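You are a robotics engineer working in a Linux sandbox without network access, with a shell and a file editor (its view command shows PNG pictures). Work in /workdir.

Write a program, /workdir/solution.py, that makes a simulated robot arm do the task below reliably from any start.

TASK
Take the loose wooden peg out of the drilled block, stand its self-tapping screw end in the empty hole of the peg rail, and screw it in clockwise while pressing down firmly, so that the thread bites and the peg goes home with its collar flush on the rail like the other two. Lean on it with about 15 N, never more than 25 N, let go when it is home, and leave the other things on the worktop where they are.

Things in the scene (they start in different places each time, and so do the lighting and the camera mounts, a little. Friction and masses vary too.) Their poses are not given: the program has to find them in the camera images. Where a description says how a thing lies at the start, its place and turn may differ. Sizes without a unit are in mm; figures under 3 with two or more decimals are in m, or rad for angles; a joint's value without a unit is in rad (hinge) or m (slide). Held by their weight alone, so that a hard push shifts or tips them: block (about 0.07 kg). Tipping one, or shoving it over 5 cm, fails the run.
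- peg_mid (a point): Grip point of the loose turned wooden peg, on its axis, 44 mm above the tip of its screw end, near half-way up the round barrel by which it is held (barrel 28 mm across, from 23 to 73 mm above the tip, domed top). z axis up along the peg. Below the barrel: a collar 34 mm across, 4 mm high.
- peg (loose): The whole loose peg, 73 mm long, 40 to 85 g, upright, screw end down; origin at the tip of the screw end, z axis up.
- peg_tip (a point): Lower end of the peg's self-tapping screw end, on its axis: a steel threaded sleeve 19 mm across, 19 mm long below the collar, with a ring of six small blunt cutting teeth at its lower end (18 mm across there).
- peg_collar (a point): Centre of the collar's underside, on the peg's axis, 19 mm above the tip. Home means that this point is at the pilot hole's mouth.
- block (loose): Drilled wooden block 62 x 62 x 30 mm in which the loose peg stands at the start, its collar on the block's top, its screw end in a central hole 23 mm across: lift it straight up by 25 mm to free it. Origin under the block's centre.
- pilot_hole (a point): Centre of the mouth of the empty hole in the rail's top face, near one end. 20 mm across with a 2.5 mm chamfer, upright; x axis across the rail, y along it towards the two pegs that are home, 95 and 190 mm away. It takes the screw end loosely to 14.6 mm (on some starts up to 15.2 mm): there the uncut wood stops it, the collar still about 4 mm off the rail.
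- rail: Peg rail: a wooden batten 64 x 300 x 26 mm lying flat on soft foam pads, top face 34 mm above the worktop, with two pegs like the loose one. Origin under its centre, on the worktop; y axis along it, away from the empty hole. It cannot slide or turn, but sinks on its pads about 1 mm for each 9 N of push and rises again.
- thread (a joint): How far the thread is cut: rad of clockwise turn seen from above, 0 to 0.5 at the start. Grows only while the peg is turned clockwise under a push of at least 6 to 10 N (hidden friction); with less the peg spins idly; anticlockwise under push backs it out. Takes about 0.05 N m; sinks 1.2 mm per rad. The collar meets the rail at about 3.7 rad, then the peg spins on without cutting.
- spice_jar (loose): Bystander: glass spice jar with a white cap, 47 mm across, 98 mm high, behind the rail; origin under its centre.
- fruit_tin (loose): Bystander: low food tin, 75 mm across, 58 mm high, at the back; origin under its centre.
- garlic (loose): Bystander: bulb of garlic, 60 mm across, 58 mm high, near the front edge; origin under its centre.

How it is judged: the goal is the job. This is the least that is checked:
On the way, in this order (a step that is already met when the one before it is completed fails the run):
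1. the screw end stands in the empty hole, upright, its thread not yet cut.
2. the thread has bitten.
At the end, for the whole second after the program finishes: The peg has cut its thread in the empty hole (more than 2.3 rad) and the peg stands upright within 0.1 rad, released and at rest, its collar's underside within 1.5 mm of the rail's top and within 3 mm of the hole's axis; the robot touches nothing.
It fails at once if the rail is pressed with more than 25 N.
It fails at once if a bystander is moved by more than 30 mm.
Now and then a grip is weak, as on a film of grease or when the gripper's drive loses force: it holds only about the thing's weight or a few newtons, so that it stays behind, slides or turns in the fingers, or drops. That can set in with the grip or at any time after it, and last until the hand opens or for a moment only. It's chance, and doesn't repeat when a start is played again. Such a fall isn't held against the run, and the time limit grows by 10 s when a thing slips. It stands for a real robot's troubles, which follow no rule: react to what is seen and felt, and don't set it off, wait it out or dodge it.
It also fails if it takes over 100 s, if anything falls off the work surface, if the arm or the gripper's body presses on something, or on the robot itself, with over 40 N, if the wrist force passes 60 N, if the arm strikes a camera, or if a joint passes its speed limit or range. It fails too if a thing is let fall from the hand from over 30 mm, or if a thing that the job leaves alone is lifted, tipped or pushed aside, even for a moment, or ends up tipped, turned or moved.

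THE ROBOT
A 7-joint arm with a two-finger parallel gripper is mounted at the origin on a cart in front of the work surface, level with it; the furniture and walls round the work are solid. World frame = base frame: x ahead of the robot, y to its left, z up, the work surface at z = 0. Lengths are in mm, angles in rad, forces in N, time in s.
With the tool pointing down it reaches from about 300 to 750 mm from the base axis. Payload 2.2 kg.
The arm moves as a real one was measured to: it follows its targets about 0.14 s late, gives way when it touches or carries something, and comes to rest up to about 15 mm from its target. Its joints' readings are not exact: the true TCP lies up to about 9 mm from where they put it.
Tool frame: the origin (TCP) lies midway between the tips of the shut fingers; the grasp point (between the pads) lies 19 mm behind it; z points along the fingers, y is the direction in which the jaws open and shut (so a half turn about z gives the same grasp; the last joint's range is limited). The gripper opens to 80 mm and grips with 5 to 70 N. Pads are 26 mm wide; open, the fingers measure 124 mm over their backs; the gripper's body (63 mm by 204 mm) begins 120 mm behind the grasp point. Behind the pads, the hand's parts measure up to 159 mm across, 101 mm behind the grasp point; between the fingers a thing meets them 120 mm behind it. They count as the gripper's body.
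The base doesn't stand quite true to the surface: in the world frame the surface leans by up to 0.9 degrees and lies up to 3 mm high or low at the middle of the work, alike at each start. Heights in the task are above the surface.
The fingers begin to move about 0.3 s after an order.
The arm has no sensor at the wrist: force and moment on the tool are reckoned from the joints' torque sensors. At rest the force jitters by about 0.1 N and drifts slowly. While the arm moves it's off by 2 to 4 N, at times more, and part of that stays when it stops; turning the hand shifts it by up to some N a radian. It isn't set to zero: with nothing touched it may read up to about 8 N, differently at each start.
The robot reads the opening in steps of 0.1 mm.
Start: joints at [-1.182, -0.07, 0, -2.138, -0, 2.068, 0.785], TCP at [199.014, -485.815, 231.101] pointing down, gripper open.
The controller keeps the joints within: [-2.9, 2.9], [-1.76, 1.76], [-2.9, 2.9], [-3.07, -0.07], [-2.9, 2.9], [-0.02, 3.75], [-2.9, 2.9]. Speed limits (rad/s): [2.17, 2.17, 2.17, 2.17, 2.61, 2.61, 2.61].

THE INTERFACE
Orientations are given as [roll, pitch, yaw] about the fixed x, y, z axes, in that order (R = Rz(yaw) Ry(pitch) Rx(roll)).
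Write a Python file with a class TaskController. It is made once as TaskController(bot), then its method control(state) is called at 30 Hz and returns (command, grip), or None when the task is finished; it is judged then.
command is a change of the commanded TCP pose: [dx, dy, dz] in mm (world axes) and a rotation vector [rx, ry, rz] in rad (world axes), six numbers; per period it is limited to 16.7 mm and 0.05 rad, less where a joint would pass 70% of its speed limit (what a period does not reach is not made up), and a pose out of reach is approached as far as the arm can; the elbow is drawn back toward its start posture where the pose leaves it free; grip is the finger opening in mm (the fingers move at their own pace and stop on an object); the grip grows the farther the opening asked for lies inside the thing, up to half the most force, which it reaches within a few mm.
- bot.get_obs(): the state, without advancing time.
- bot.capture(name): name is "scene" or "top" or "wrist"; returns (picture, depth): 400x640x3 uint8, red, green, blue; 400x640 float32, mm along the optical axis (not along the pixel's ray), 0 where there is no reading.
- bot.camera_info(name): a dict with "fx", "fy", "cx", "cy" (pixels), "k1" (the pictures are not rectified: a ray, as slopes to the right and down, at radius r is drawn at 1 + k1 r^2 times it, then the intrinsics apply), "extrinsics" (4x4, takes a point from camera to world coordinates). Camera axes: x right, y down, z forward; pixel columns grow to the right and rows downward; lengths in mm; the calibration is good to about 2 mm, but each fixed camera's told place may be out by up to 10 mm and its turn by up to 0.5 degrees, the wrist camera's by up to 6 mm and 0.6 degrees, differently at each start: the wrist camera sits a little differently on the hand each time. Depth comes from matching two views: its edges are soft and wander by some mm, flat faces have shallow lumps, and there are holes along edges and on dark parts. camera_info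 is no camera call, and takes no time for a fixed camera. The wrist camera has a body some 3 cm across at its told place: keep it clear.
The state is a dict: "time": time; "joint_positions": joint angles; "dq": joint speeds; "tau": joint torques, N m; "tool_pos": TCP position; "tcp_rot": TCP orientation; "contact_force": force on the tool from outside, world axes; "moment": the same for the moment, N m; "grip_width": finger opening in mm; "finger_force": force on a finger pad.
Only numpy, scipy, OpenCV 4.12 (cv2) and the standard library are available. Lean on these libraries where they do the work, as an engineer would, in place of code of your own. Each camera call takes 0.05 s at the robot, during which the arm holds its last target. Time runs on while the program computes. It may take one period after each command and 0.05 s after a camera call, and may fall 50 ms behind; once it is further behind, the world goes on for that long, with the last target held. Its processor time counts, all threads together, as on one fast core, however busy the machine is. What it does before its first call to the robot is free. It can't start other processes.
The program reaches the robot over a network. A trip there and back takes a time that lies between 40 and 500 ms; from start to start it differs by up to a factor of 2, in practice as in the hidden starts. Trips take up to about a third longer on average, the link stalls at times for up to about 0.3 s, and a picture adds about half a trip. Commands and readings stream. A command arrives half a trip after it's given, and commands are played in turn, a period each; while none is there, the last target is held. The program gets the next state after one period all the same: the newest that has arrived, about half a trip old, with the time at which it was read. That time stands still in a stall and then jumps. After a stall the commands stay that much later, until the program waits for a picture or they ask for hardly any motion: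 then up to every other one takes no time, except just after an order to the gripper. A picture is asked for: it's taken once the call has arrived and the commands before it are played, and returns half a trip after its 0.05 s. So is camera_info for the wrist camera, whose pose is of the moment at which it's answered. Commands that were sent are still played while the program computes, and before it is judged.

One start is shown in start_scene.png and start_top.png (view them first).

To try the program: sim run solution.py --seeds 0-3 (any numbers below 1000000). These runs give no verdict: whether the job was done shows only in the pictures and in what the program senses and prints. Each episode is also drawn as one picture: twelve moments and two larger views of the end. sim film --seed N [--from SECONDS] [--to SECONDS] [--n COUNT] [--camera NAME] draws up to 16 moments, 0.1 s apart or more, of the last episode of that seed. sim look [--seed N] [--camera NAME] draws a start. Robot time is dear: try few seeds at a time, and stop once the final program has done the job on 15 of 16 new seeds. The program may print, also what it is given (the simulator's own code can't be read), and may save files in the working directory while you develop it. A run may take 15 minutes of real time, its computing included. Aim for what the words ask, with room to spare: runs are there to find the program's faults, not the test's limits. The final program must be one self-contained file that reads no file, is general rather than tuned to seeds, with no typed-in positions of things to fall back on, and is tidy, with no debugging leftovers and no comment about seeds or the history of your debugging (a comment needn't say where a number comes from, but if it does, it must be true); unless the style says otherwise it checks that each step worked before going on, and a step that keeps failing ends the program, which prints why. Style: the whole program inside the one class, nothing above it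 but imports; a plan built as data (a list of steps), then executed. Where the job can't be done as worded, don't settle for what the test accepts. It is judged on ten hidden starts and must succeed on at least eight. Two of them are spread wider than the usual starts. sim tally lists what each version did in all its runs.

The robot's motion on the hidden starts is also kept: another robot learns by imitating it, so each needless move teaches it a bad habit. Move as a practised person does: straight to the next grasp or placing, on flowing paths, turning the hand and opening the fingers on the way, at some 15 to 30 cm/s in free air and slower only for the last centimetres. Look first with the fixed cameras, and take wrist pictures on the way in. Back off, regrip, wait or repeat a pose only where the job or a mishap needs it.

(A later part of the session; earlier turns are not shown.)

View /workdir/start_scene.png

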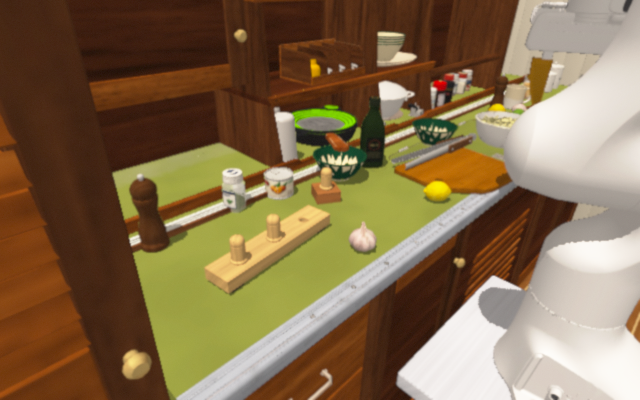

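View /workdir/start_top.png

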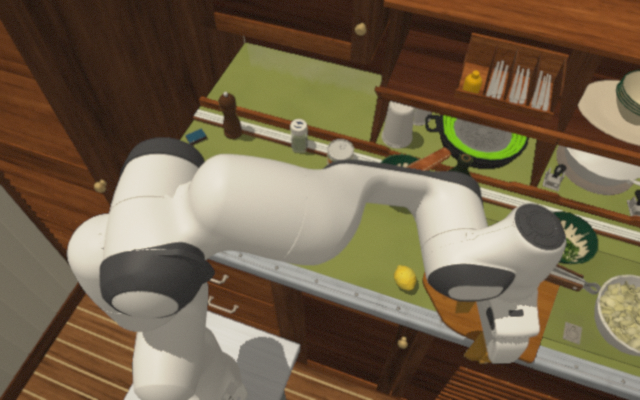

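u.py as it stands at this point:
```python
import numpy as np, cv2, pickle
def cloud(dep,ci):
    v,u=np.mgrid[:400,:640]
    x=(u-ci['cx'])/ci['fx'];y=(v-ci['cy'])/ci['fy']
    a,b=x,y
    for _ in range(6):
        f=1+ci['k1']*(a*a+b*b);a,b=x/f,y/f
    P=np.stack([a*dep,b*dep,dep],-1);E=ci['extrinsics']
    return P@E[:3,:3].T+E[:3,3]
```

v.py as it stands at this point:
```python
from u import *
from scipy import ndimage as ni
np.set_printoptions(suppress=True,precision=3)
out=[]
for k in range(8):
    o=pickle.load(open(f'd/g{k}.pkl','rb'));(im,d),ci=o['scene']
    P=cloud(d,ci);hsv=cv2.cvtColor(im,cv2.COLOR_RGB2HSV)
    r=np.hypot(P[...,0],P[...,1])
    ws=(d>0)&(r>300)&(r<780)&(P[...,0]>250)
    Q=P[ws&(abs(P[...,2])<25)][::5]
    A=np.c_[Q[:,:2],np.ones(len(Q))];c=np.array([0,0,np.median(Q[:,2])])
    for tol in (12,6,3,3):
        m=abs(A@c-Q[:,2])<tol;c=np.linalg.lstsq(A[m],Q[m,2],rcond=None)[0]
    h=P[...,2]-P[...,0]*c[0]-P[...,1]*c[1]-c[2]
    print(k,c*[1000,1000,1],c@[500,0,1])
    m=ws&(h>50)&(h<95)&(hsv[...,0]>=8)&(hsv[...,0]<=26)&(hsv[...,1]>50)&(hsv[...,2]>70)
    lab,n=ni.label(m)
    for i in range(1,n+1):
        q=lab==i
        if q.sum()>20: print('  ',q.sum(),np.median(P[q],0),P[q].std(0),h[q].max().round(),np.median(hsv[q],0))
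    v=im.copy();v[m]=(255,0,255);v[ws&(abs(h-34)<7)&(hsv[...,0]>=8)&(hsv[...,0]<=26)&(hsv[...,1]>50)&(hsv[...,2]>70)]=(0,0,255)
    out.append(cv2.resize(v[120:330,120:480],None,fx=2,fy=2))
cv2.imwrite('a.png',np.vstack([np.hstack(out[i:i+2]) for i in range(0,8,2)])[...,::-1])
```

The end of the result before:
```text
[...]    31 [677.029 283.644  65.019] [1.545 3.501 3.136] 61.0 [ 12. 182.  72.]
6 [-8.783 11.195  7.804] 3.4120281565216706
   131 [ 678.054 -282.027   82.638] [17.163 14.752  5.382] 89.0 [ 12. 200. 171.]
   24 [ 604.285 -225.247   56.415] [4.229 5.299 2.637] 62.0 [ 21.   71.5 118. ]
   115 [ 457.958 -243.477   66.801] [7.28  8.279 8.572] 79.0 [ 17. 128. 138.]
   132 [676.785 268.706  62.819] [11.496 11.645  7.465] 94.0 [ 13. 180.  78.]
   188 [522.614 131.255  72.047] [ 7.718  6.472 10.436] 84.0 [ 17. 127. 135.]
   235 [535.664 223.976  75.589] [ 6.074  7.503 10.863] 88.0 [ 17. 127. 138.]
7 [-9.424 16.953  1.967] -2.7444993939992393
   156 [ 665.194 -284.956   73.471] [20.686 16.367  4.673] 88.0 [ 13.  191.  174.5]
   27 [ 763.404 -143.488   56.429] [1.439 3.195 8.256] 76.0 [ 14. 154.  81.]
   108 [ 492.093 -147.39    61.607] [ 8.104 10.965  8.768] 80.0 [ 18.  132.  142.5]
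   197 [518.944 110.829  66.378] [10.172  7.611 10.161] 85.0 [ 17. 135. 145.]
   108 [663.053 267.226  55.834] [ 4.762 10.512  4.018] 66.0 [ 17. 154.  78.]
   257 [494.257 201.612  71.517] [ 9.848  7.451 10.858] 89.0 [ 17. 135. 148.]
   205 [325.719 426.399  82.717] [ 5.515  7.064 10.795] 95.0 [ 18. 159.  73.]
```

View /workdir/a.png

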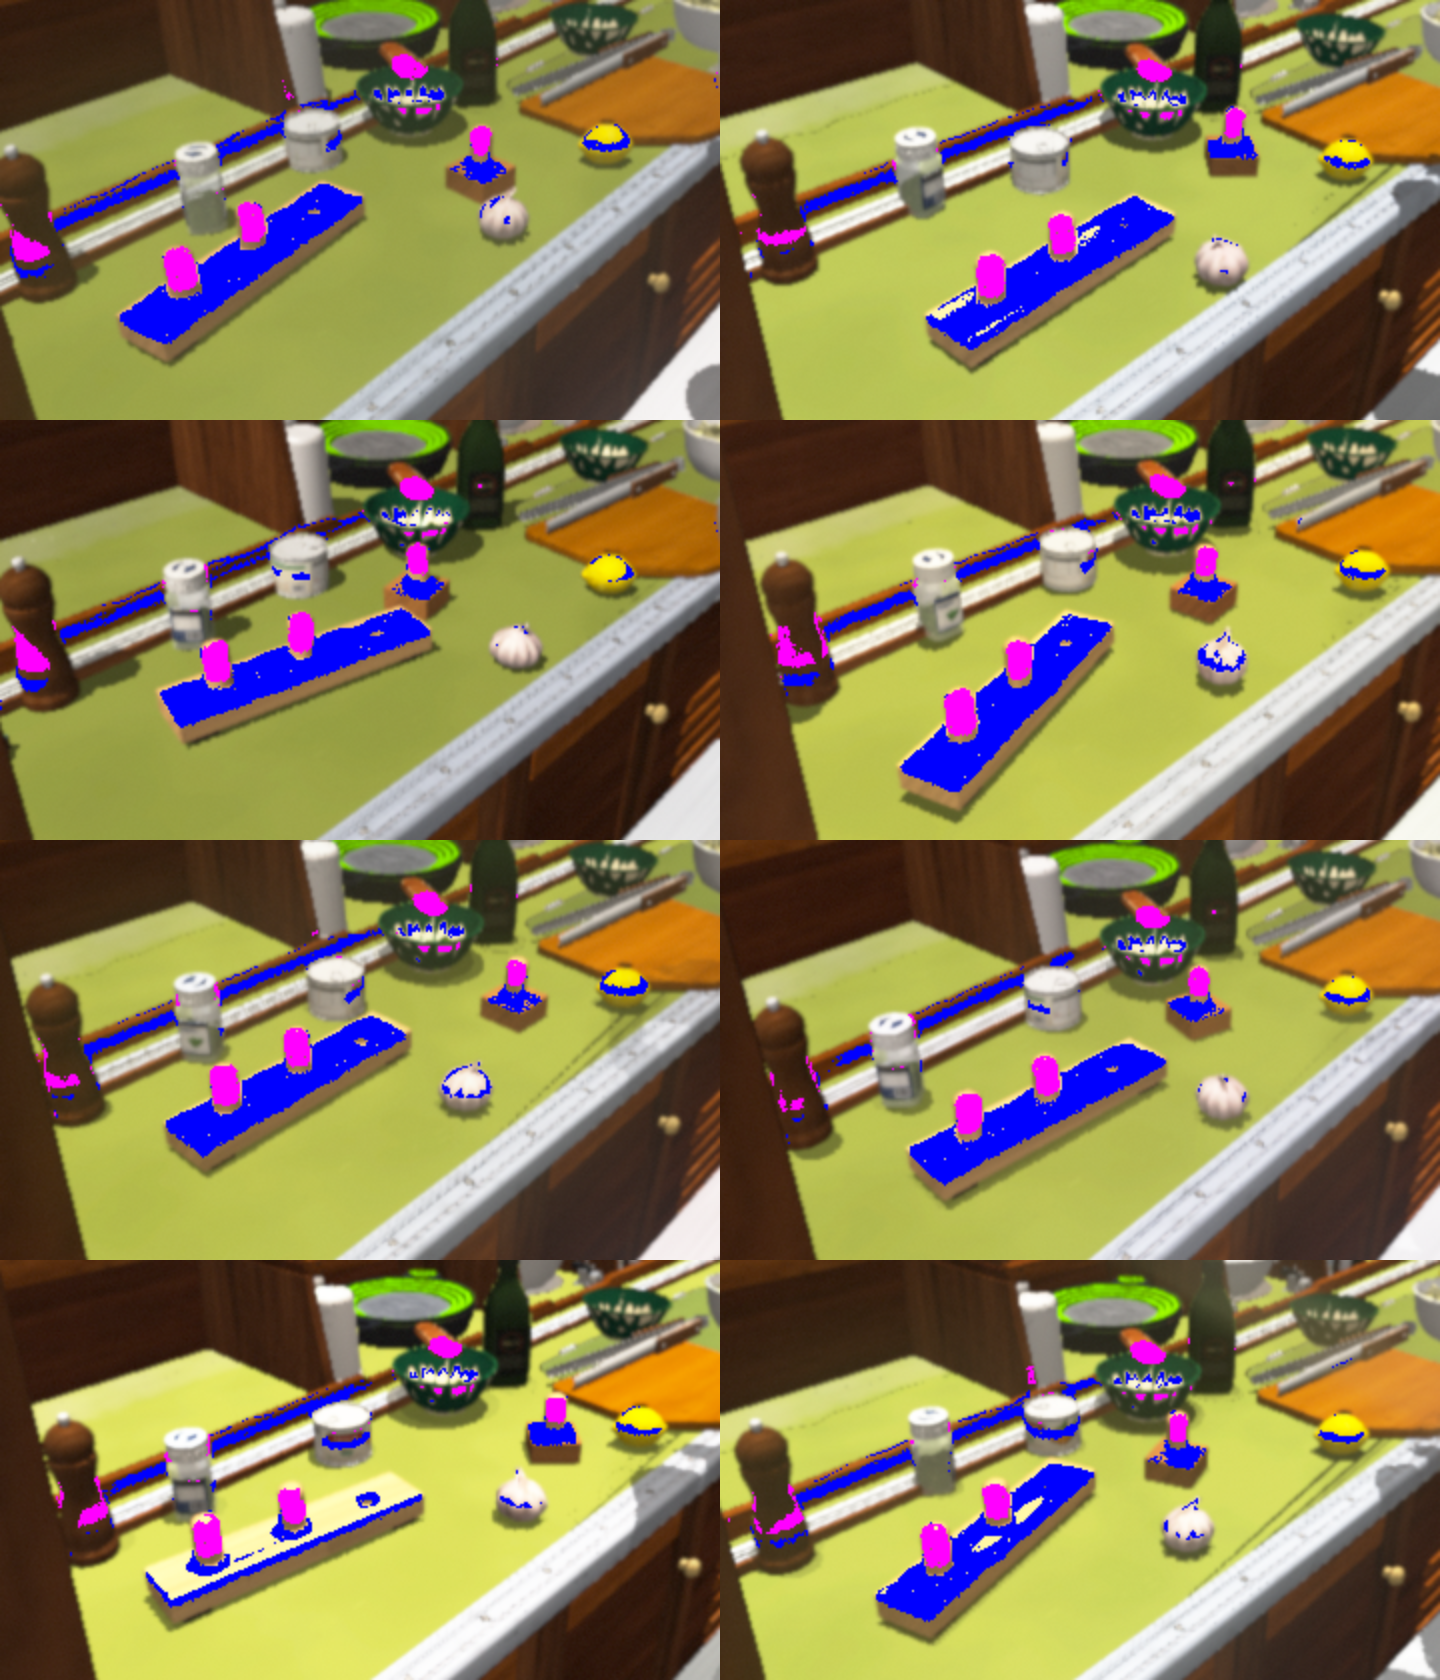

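```bash
cd /workdir; cat > probe.py <<'E'
import numpy as np, pickle, cv2
from scipy.spatial.transform import Rotation as R
class TaskController:
    def __init__(s, bot):
        s.bot=bot; s.g=None; s.log=[]; s.pics=[]; s.grip=80
    def control(s, st):
        s.st=st
        if s.g is None: s.g=s.run(); s.p=st['tool_pos'].copy(); s.yaw=st['tcp_rot'][2]
        c=next(s.g,None)
        s.log.append((st,s.p.copy(),s.yaw))
        if c is None:
            pickle.dump((s.log,s.pics),open('/workdir/d/p.pkl','wb')); return None
        return c,s.grip
    def mv(s,p,yaw,T):
        n=int(T*30);p0=s.p.copy();y0=s.yaw;p=np.array(p,float)
        for i in range(1,n+1):
            u=i/n;u=u*u*(3-2*u)
            q=p0+(p-p0)*u;y=y0+(yaw-y0)*u
            c=np.r_[q-s.p,0,0,y-s.yaw];s.p=q;s.yaw=y
            yield c
    def wait(s,T):
        for i in range(int(T*30)): yield np.zeros(6)
    def pic(s):
        a=s.bot.get_obs();c=s.bot.capture('wrist');b=s.bot.get_obs();ci=s.bot.camera_info('wrist')
        s.pics.append((c,ci,b));print(a['time'],b['time'],s.bot.get_obs()['time'])
    def run(s):
        s.pic()
        s.grip=60
        yield from s.mv([463,-190,130],1.5,3)
        s.pic()
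        yield from s.wait(1.5); s.pic()
        yield from s.mv([543,15,130],2.8,1.5)
        yield from s.wait(1); s.pic()
        for d in ([2,0,0],[2,0,0],[2,0,0],[-2,0,0],[-2,0,0],[0,2,0],[0,2,0],[0,-2,0],[0,-2,0],[0,0,-2],[0,0,-2]):
            yield from s.mv(s.p+d,2.8,.2)
            yield from s.wait(.6)
        yield from s.mv(s.p-[0,0,40],2.8,1)
        yield from s.wait(1); s.pic()
        s.grip=28
        for y in (1.7,.6,-.5,-1.6):
            yield from s.mv(s.p,y,1.3)
            yield from s.wait(.5); s.pic()
E
sim run probe.py --seeds 0-0; cat > pl.py <<'E'
import numpy as np,cv2
def plot(t,rows,fn,W=1500,H=190):
    ims=[]
    for name,Y in rows:
        Y=np.array(Y,float).reshape(len(t),-1);im=np.full((H,W,3),255,np.uint8);lo,hi=np.nanmin(Y),np.nanmax(Y)+1e-9
        X=lambda t_:60+(t_-t[0])/(t[-1]-t[0])*(W-70)
        for s in range(int(t[0])+1,int(t[-1])+1):
            cv2.line(im,(int(X(s)),0),(int(X(s)),H),(225,)*3);cv2.putText(im,str(s),(int(X(s)),H-2),0,.35,(0,0,0))
        for v in np.linspace(lo,hi,6):
            y=int(H-12-(v-lo)/(hi-lo)*(H-24));cv2.line(im,(60,y),(W,y),(225,)*3);cv2.putText(im,'%.2f'%v,(0,y+4),0,.38,(0,0,0))
        for j in range(Y.shape[1]):
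            cv2.polylines(im,[np.c_[X(t),H-12-(Y[:,j]-lo)/(hi-lo)*(H-24)].astype(np.int32)],False,[(0,0,255),(0,160,0),(255,0,0),(0,0,0)][j])
        cv2.putText(im,name,(70,14),0,.5,(0,0,0));ims.append(im)
    cv2.imwrite(fn,np.vstack(ims))
E
cat > v.py <<'E'
from u import *;from pl import *
log,pics=pickle.load(open('d/p.pkl','rb'))
g=lambda k:np.array([l[0][k] for l in log]);t=g('time');c=np.array([l[1] for l in log]);y=np.array([l[2] for l in log])
e=g('tool_pos')-c;r=g('tcp_rot');r[:,0]=r[:,0]%(2*np.pi)-np.pi;r[:,2]=np.clip(r[:,2]-y,-.05,.05)
plot(t,[('err',np.clip(e,-15,15)),('pos',np.clip(g('tool_pos')-[543,15,130],-15,15)),('rot',r),('F',g('contact_force')),('M',g('moment')),('q7',g('joint_positions')[:,[0,2,4,6]]),('w',g('grip_width'))],'a.png')
I=[p[0][0] for p in pics[1:9]]
cv2.imwrite('b.png',np.vstack([np.hstack(I[i:i+2]) for i in range(0,8,2)])[...,::-1])
E
python3 v.py
```

View /workdir/a.png

View /workdir/b.png

```text
seed 0: ran (29.62 s)
  peaks (forces smoothed over 0.04 s; joint_speed as a share of its limit): {'wrist_N': 0.78, 'joint_speed': 0.47}
  printed:
    0.0 0.125 0.225
    3.225 3.4417 3.5167
    5.025 5.225 5.325
    7.8167 8.025 8.1
    18.925 19.125 19.2167
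    21.0333 21.2417 21.3333
    23.1417 23.4667 23.5667
    25.3583 25.7583 26.0167
    27.8083 28.2 28.2917
seed 0 drawn, picture: /workdir/pics/film_9_0.png
1 run
```

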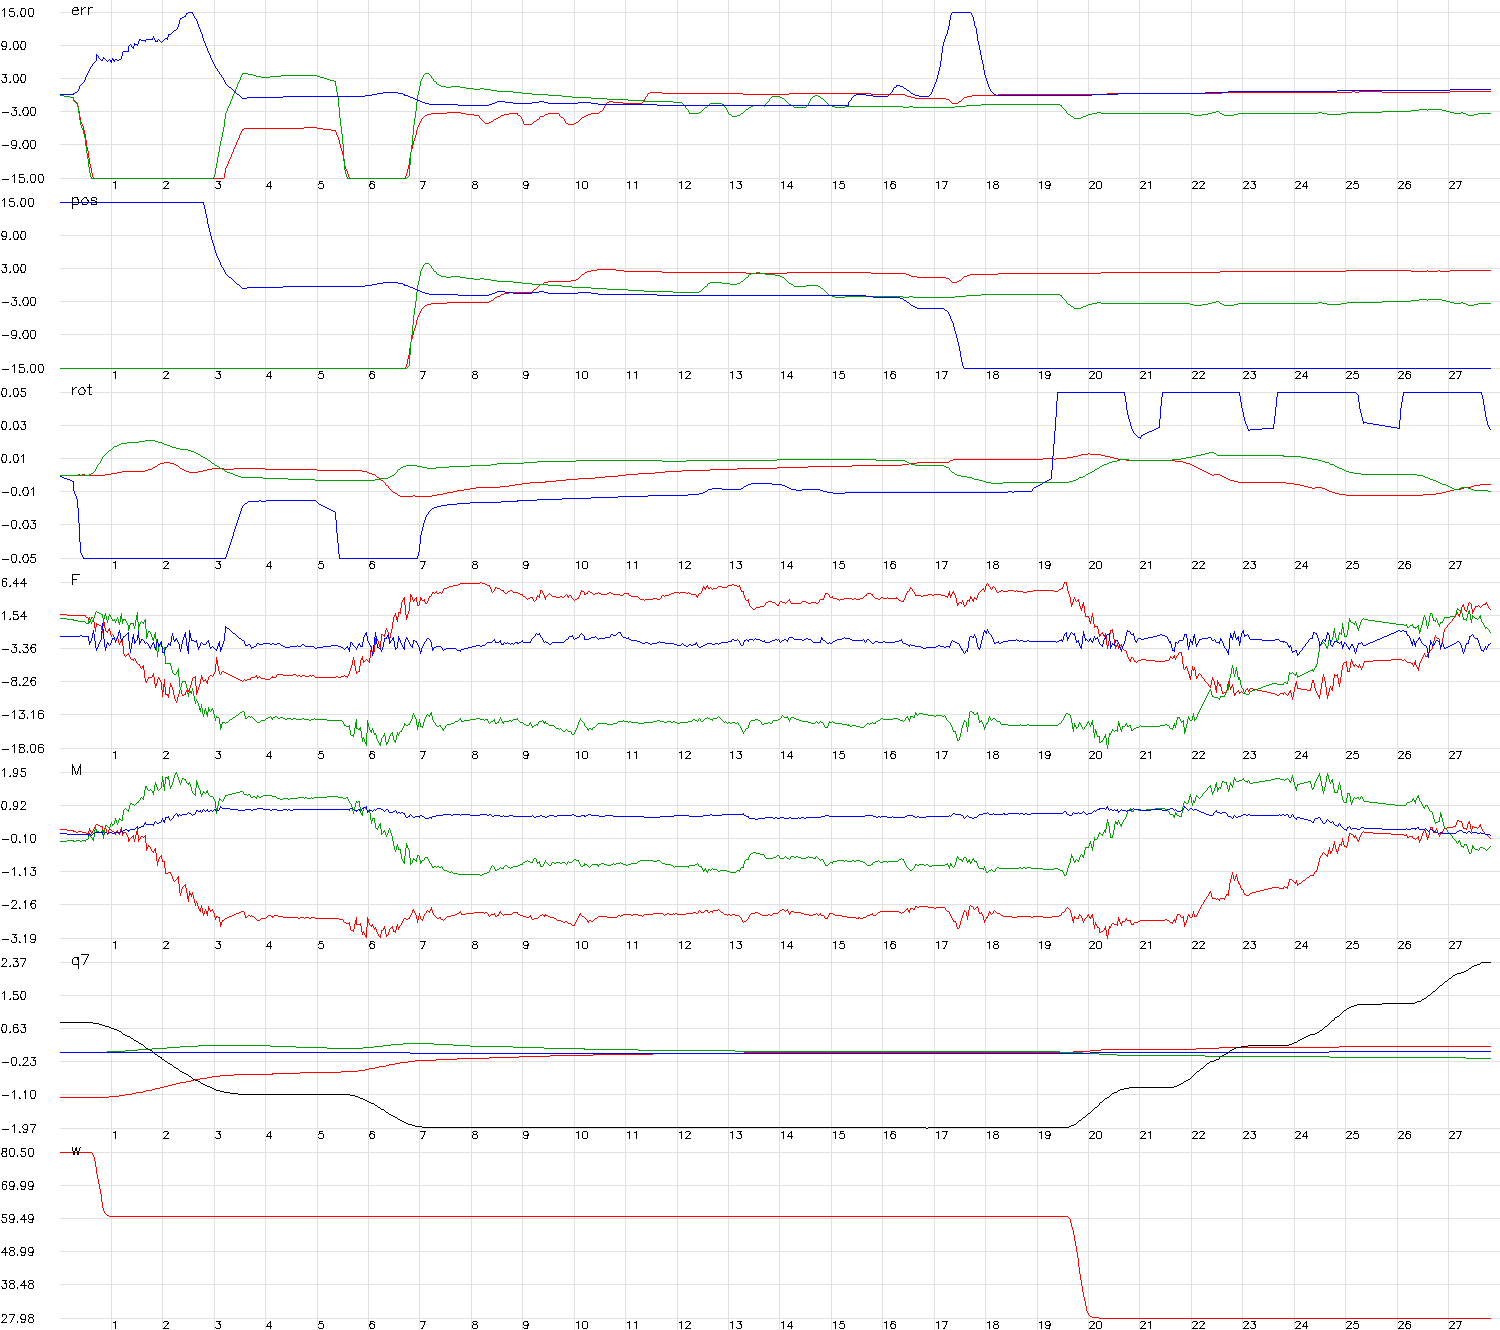

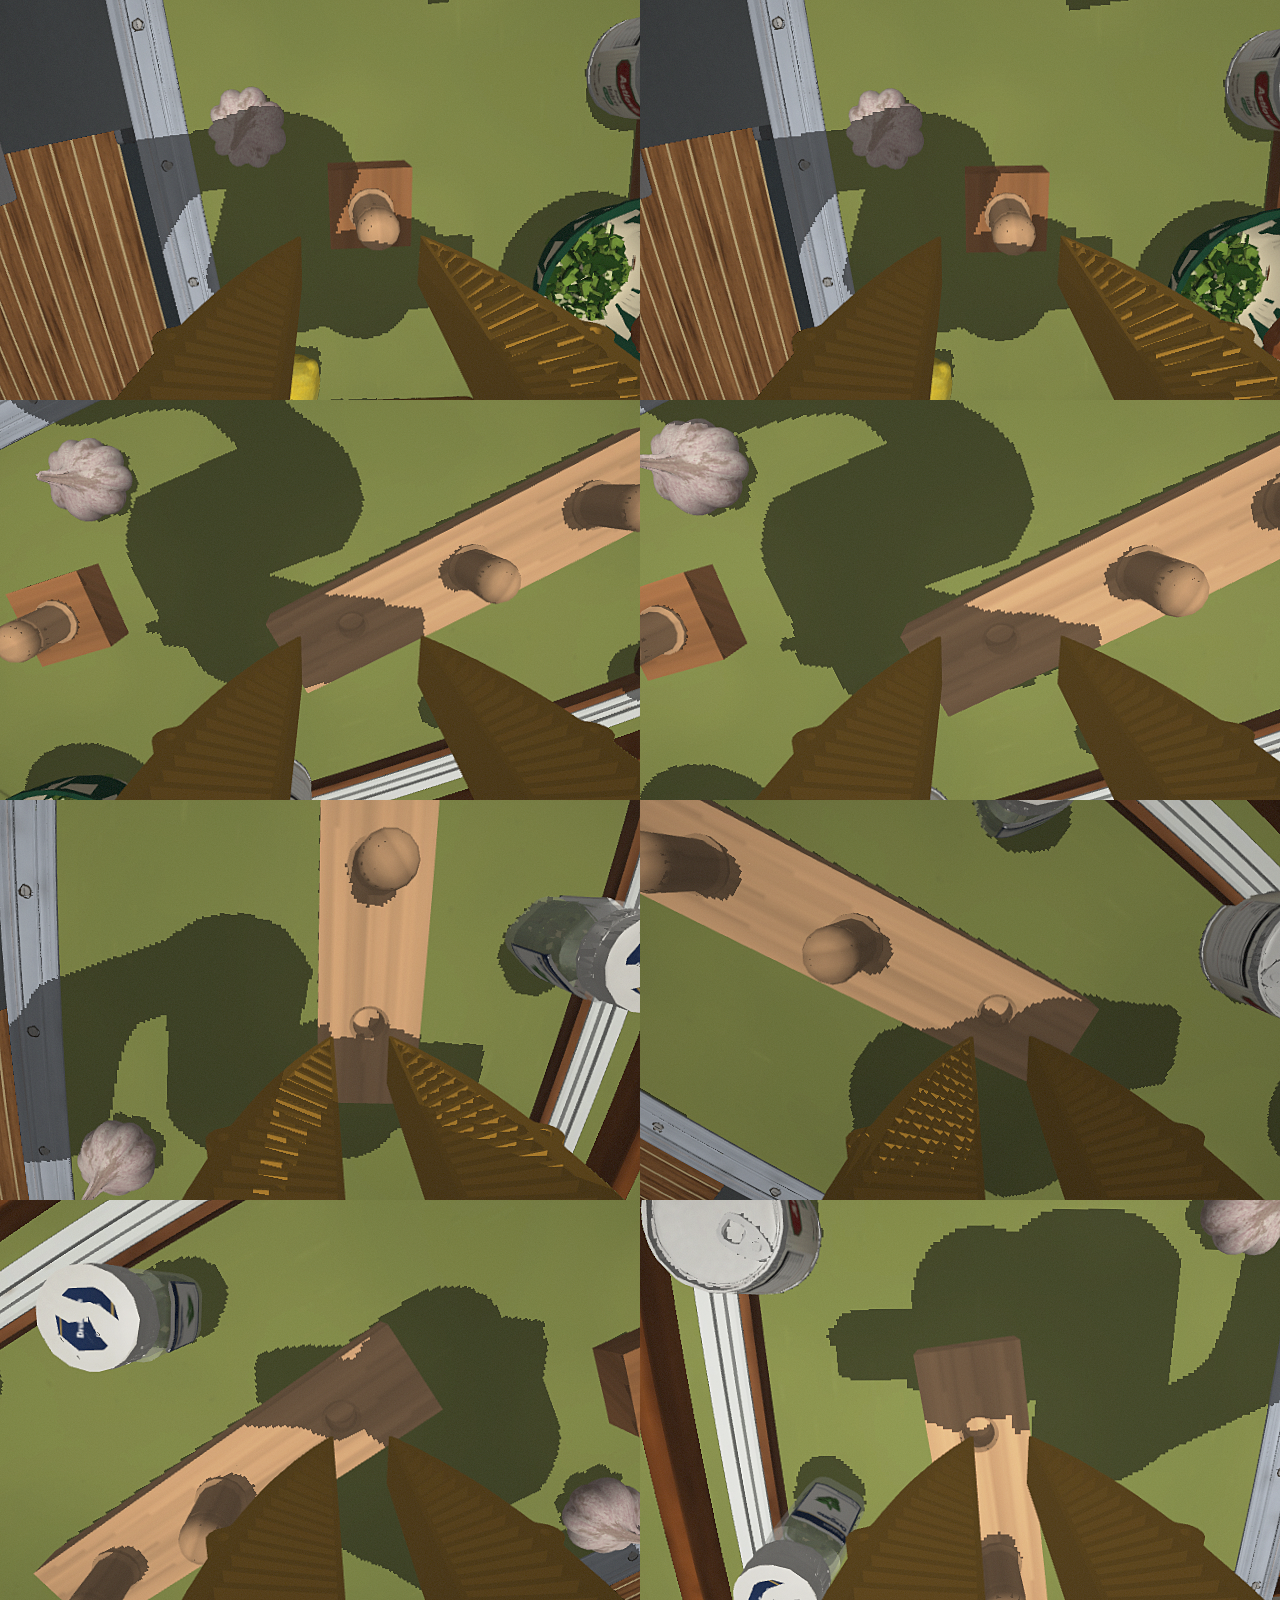

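```bash
cd /workdir; cat > v.py <<'E'
from u import *
from scipy.spatial.transform import Rotation as R
np.set_printoptions(suppress=True,precision=2)
log,pics=pickle.load(open('d/p.pkl','rb'))
out=[]
for k in (2,3,4,5,6,7):
    (im,d),ci,st=pics[k];P=cloud(d,ci)
    m=(d>0)&(abs(P[...,2])<15)&(np.hypot(P[...,0]-st['tool_pos'][0],P[...,1]-st['tool_pos'][1])<130);Q=P[m]
    A=np.c_[Q[:,:2]-[500,0],np.ones(len(Q))];c=np.array([0,0,np.median(Q[:,2])])
    for tol in (6,3,2):
        m=abs(A@c-Q[:,2])<tol;c=np.linalg.lstsq(A[m],Q[m,2],rcond=None)[0]
    h=P[...,2]-(P[...,0]-500)*c[0]-P[...,1]*c[1]-c[2]
    print(c*[1000,1000,1],(A@c-Q[:,2])[m].std(),np.median(h[(d>0)&(abs(h-32)<5)]))
    f=lambda lo,hi:cv2.applyColorMap(np.clip((h-lo)/(hi-lo)*255,0,255).astype(np.uint8),2)*(d>0)[...,None]
    out.append(np.hstack([cv2.resize(x[140:300,260:460],None,fx=2,fy=2,interpolation=0) for x in (im[...,::-1],f(24,38),f(0,100))]))
cv2.imwrite('a.png',np.vstack(out[:5]))
E
python3 v.py
```

View /workdir/a.png

```text
[-6.96  5.24  3.28] 0.7180243795500643 30.22087916715398
[ 4.46 -1.54  5.38] 0.7156304472820791 33.72201351986589
[ 4.65 -0.26  5.26] 0.6827508010232439 33.78463240991124
[-3.01  6.37  5.59] 0.6820734487010823 33.87702402897309
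[-0.91 16.12  5.46] 0.6840233852730356 33.88993452972011
[ 8.67 18.84  4.94] 0.6913061786647486 33.81545565213948
```

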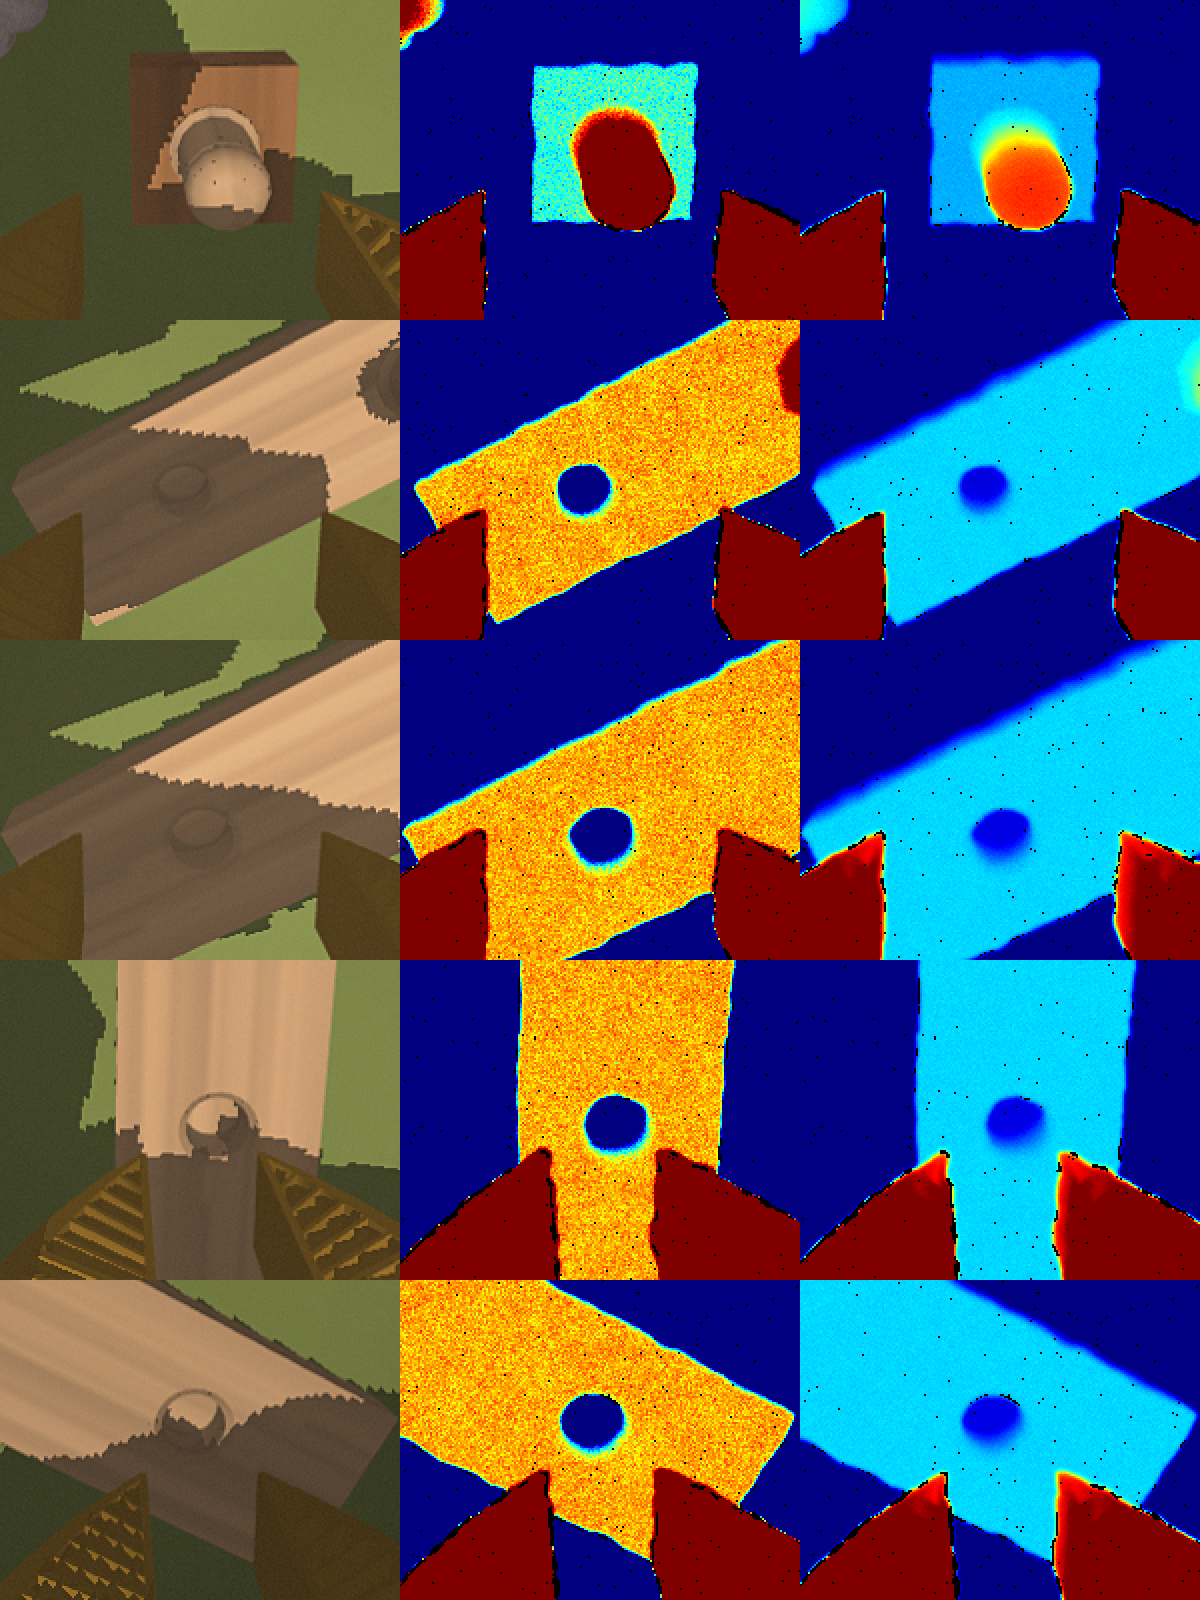

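```bash
cd /workdir; cat > v.py <<'E'
from u import *
from scipy.spatial.transform import Rotation as R
np.set_printoptions(suppress=True,precision=2)
def tool(d,ci,st):
    P=cloud(d,ci);return (P-st['tool_pos'])@R.from_euler('xyz',st['tcp_rot']).as_matrix()
def sc(a,b,c,r):
    im=np.full((480,480,3),255,np.uint8)
    f=lambda v,lo:int((v-lo)*4)
    for g in range(-200,200,10):
        cv2.line(im,(f(g,r[0]),0),(f(g,r[0]),480),(0,0,0) if g==0 else (220,)*3);cv2.line(im,(0,f(g,r[1])),(480,f(g,r[1])),(0,0,0) if g==0 else (220,)*3)
    col=cv2.applyColorMap(np.clip(c*255,0,255).astype(np.uint8)[:,None],2)[:,0]
    u=((a-r[0])*4).astype(int);v=((b-r[1])*4).astype(int);m=(u>=0)&(u<480)&(v>=0)&(v<480);im[v[m],u[m]]=col[m]
    return im
rows=[]
for k in range(2):
    o=pickle.load(open(f'd/g{k}.pkl','rb'));(im,d),ci=o['wrist'];P=tool(d,ci,o['st'])[(d>0)&(d<230)]
    rows.append(np.hstack([sc(P[:,1],P[:,2],(P[:,0]+20)/40,(-60,-100)),sc(P[:,0],P[:,2],(P[:,1]+70)/140,(-60,-100)),sc(P[:,1],P[:,0],-P[:,2]/80,(-60,-60))]))
log,pics=pickle.load(open('d/p.pkl','rb'))
(im,d),ci,st=pics[2];P=cloud(d,ci)[d>0];P=P[np.hypot(P[:,0]-463,P[:,1]+190)<45];P=P[P[:,2]<100];c=P[P[:,2]>78].mean(0);print(c);P=P-[c[0],c[1],0]
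rows.append(np.hstack([sc(P[:,0],-P[:,2],(P[:,1]+20)/40,(-60,-100)),sc(P[:,1],-P[:,2],(P[:,0]+20)/40,(-60,-100)),sc(P[:,0],P[:,1],P[:,2]/90,(-60,-60))]))
cv2.imwrite('a.png',np.vstack(rows))
E
python3 v.py
```

View /workdir/a.png

```text
[ 470.85 -194.07   83.81]
```

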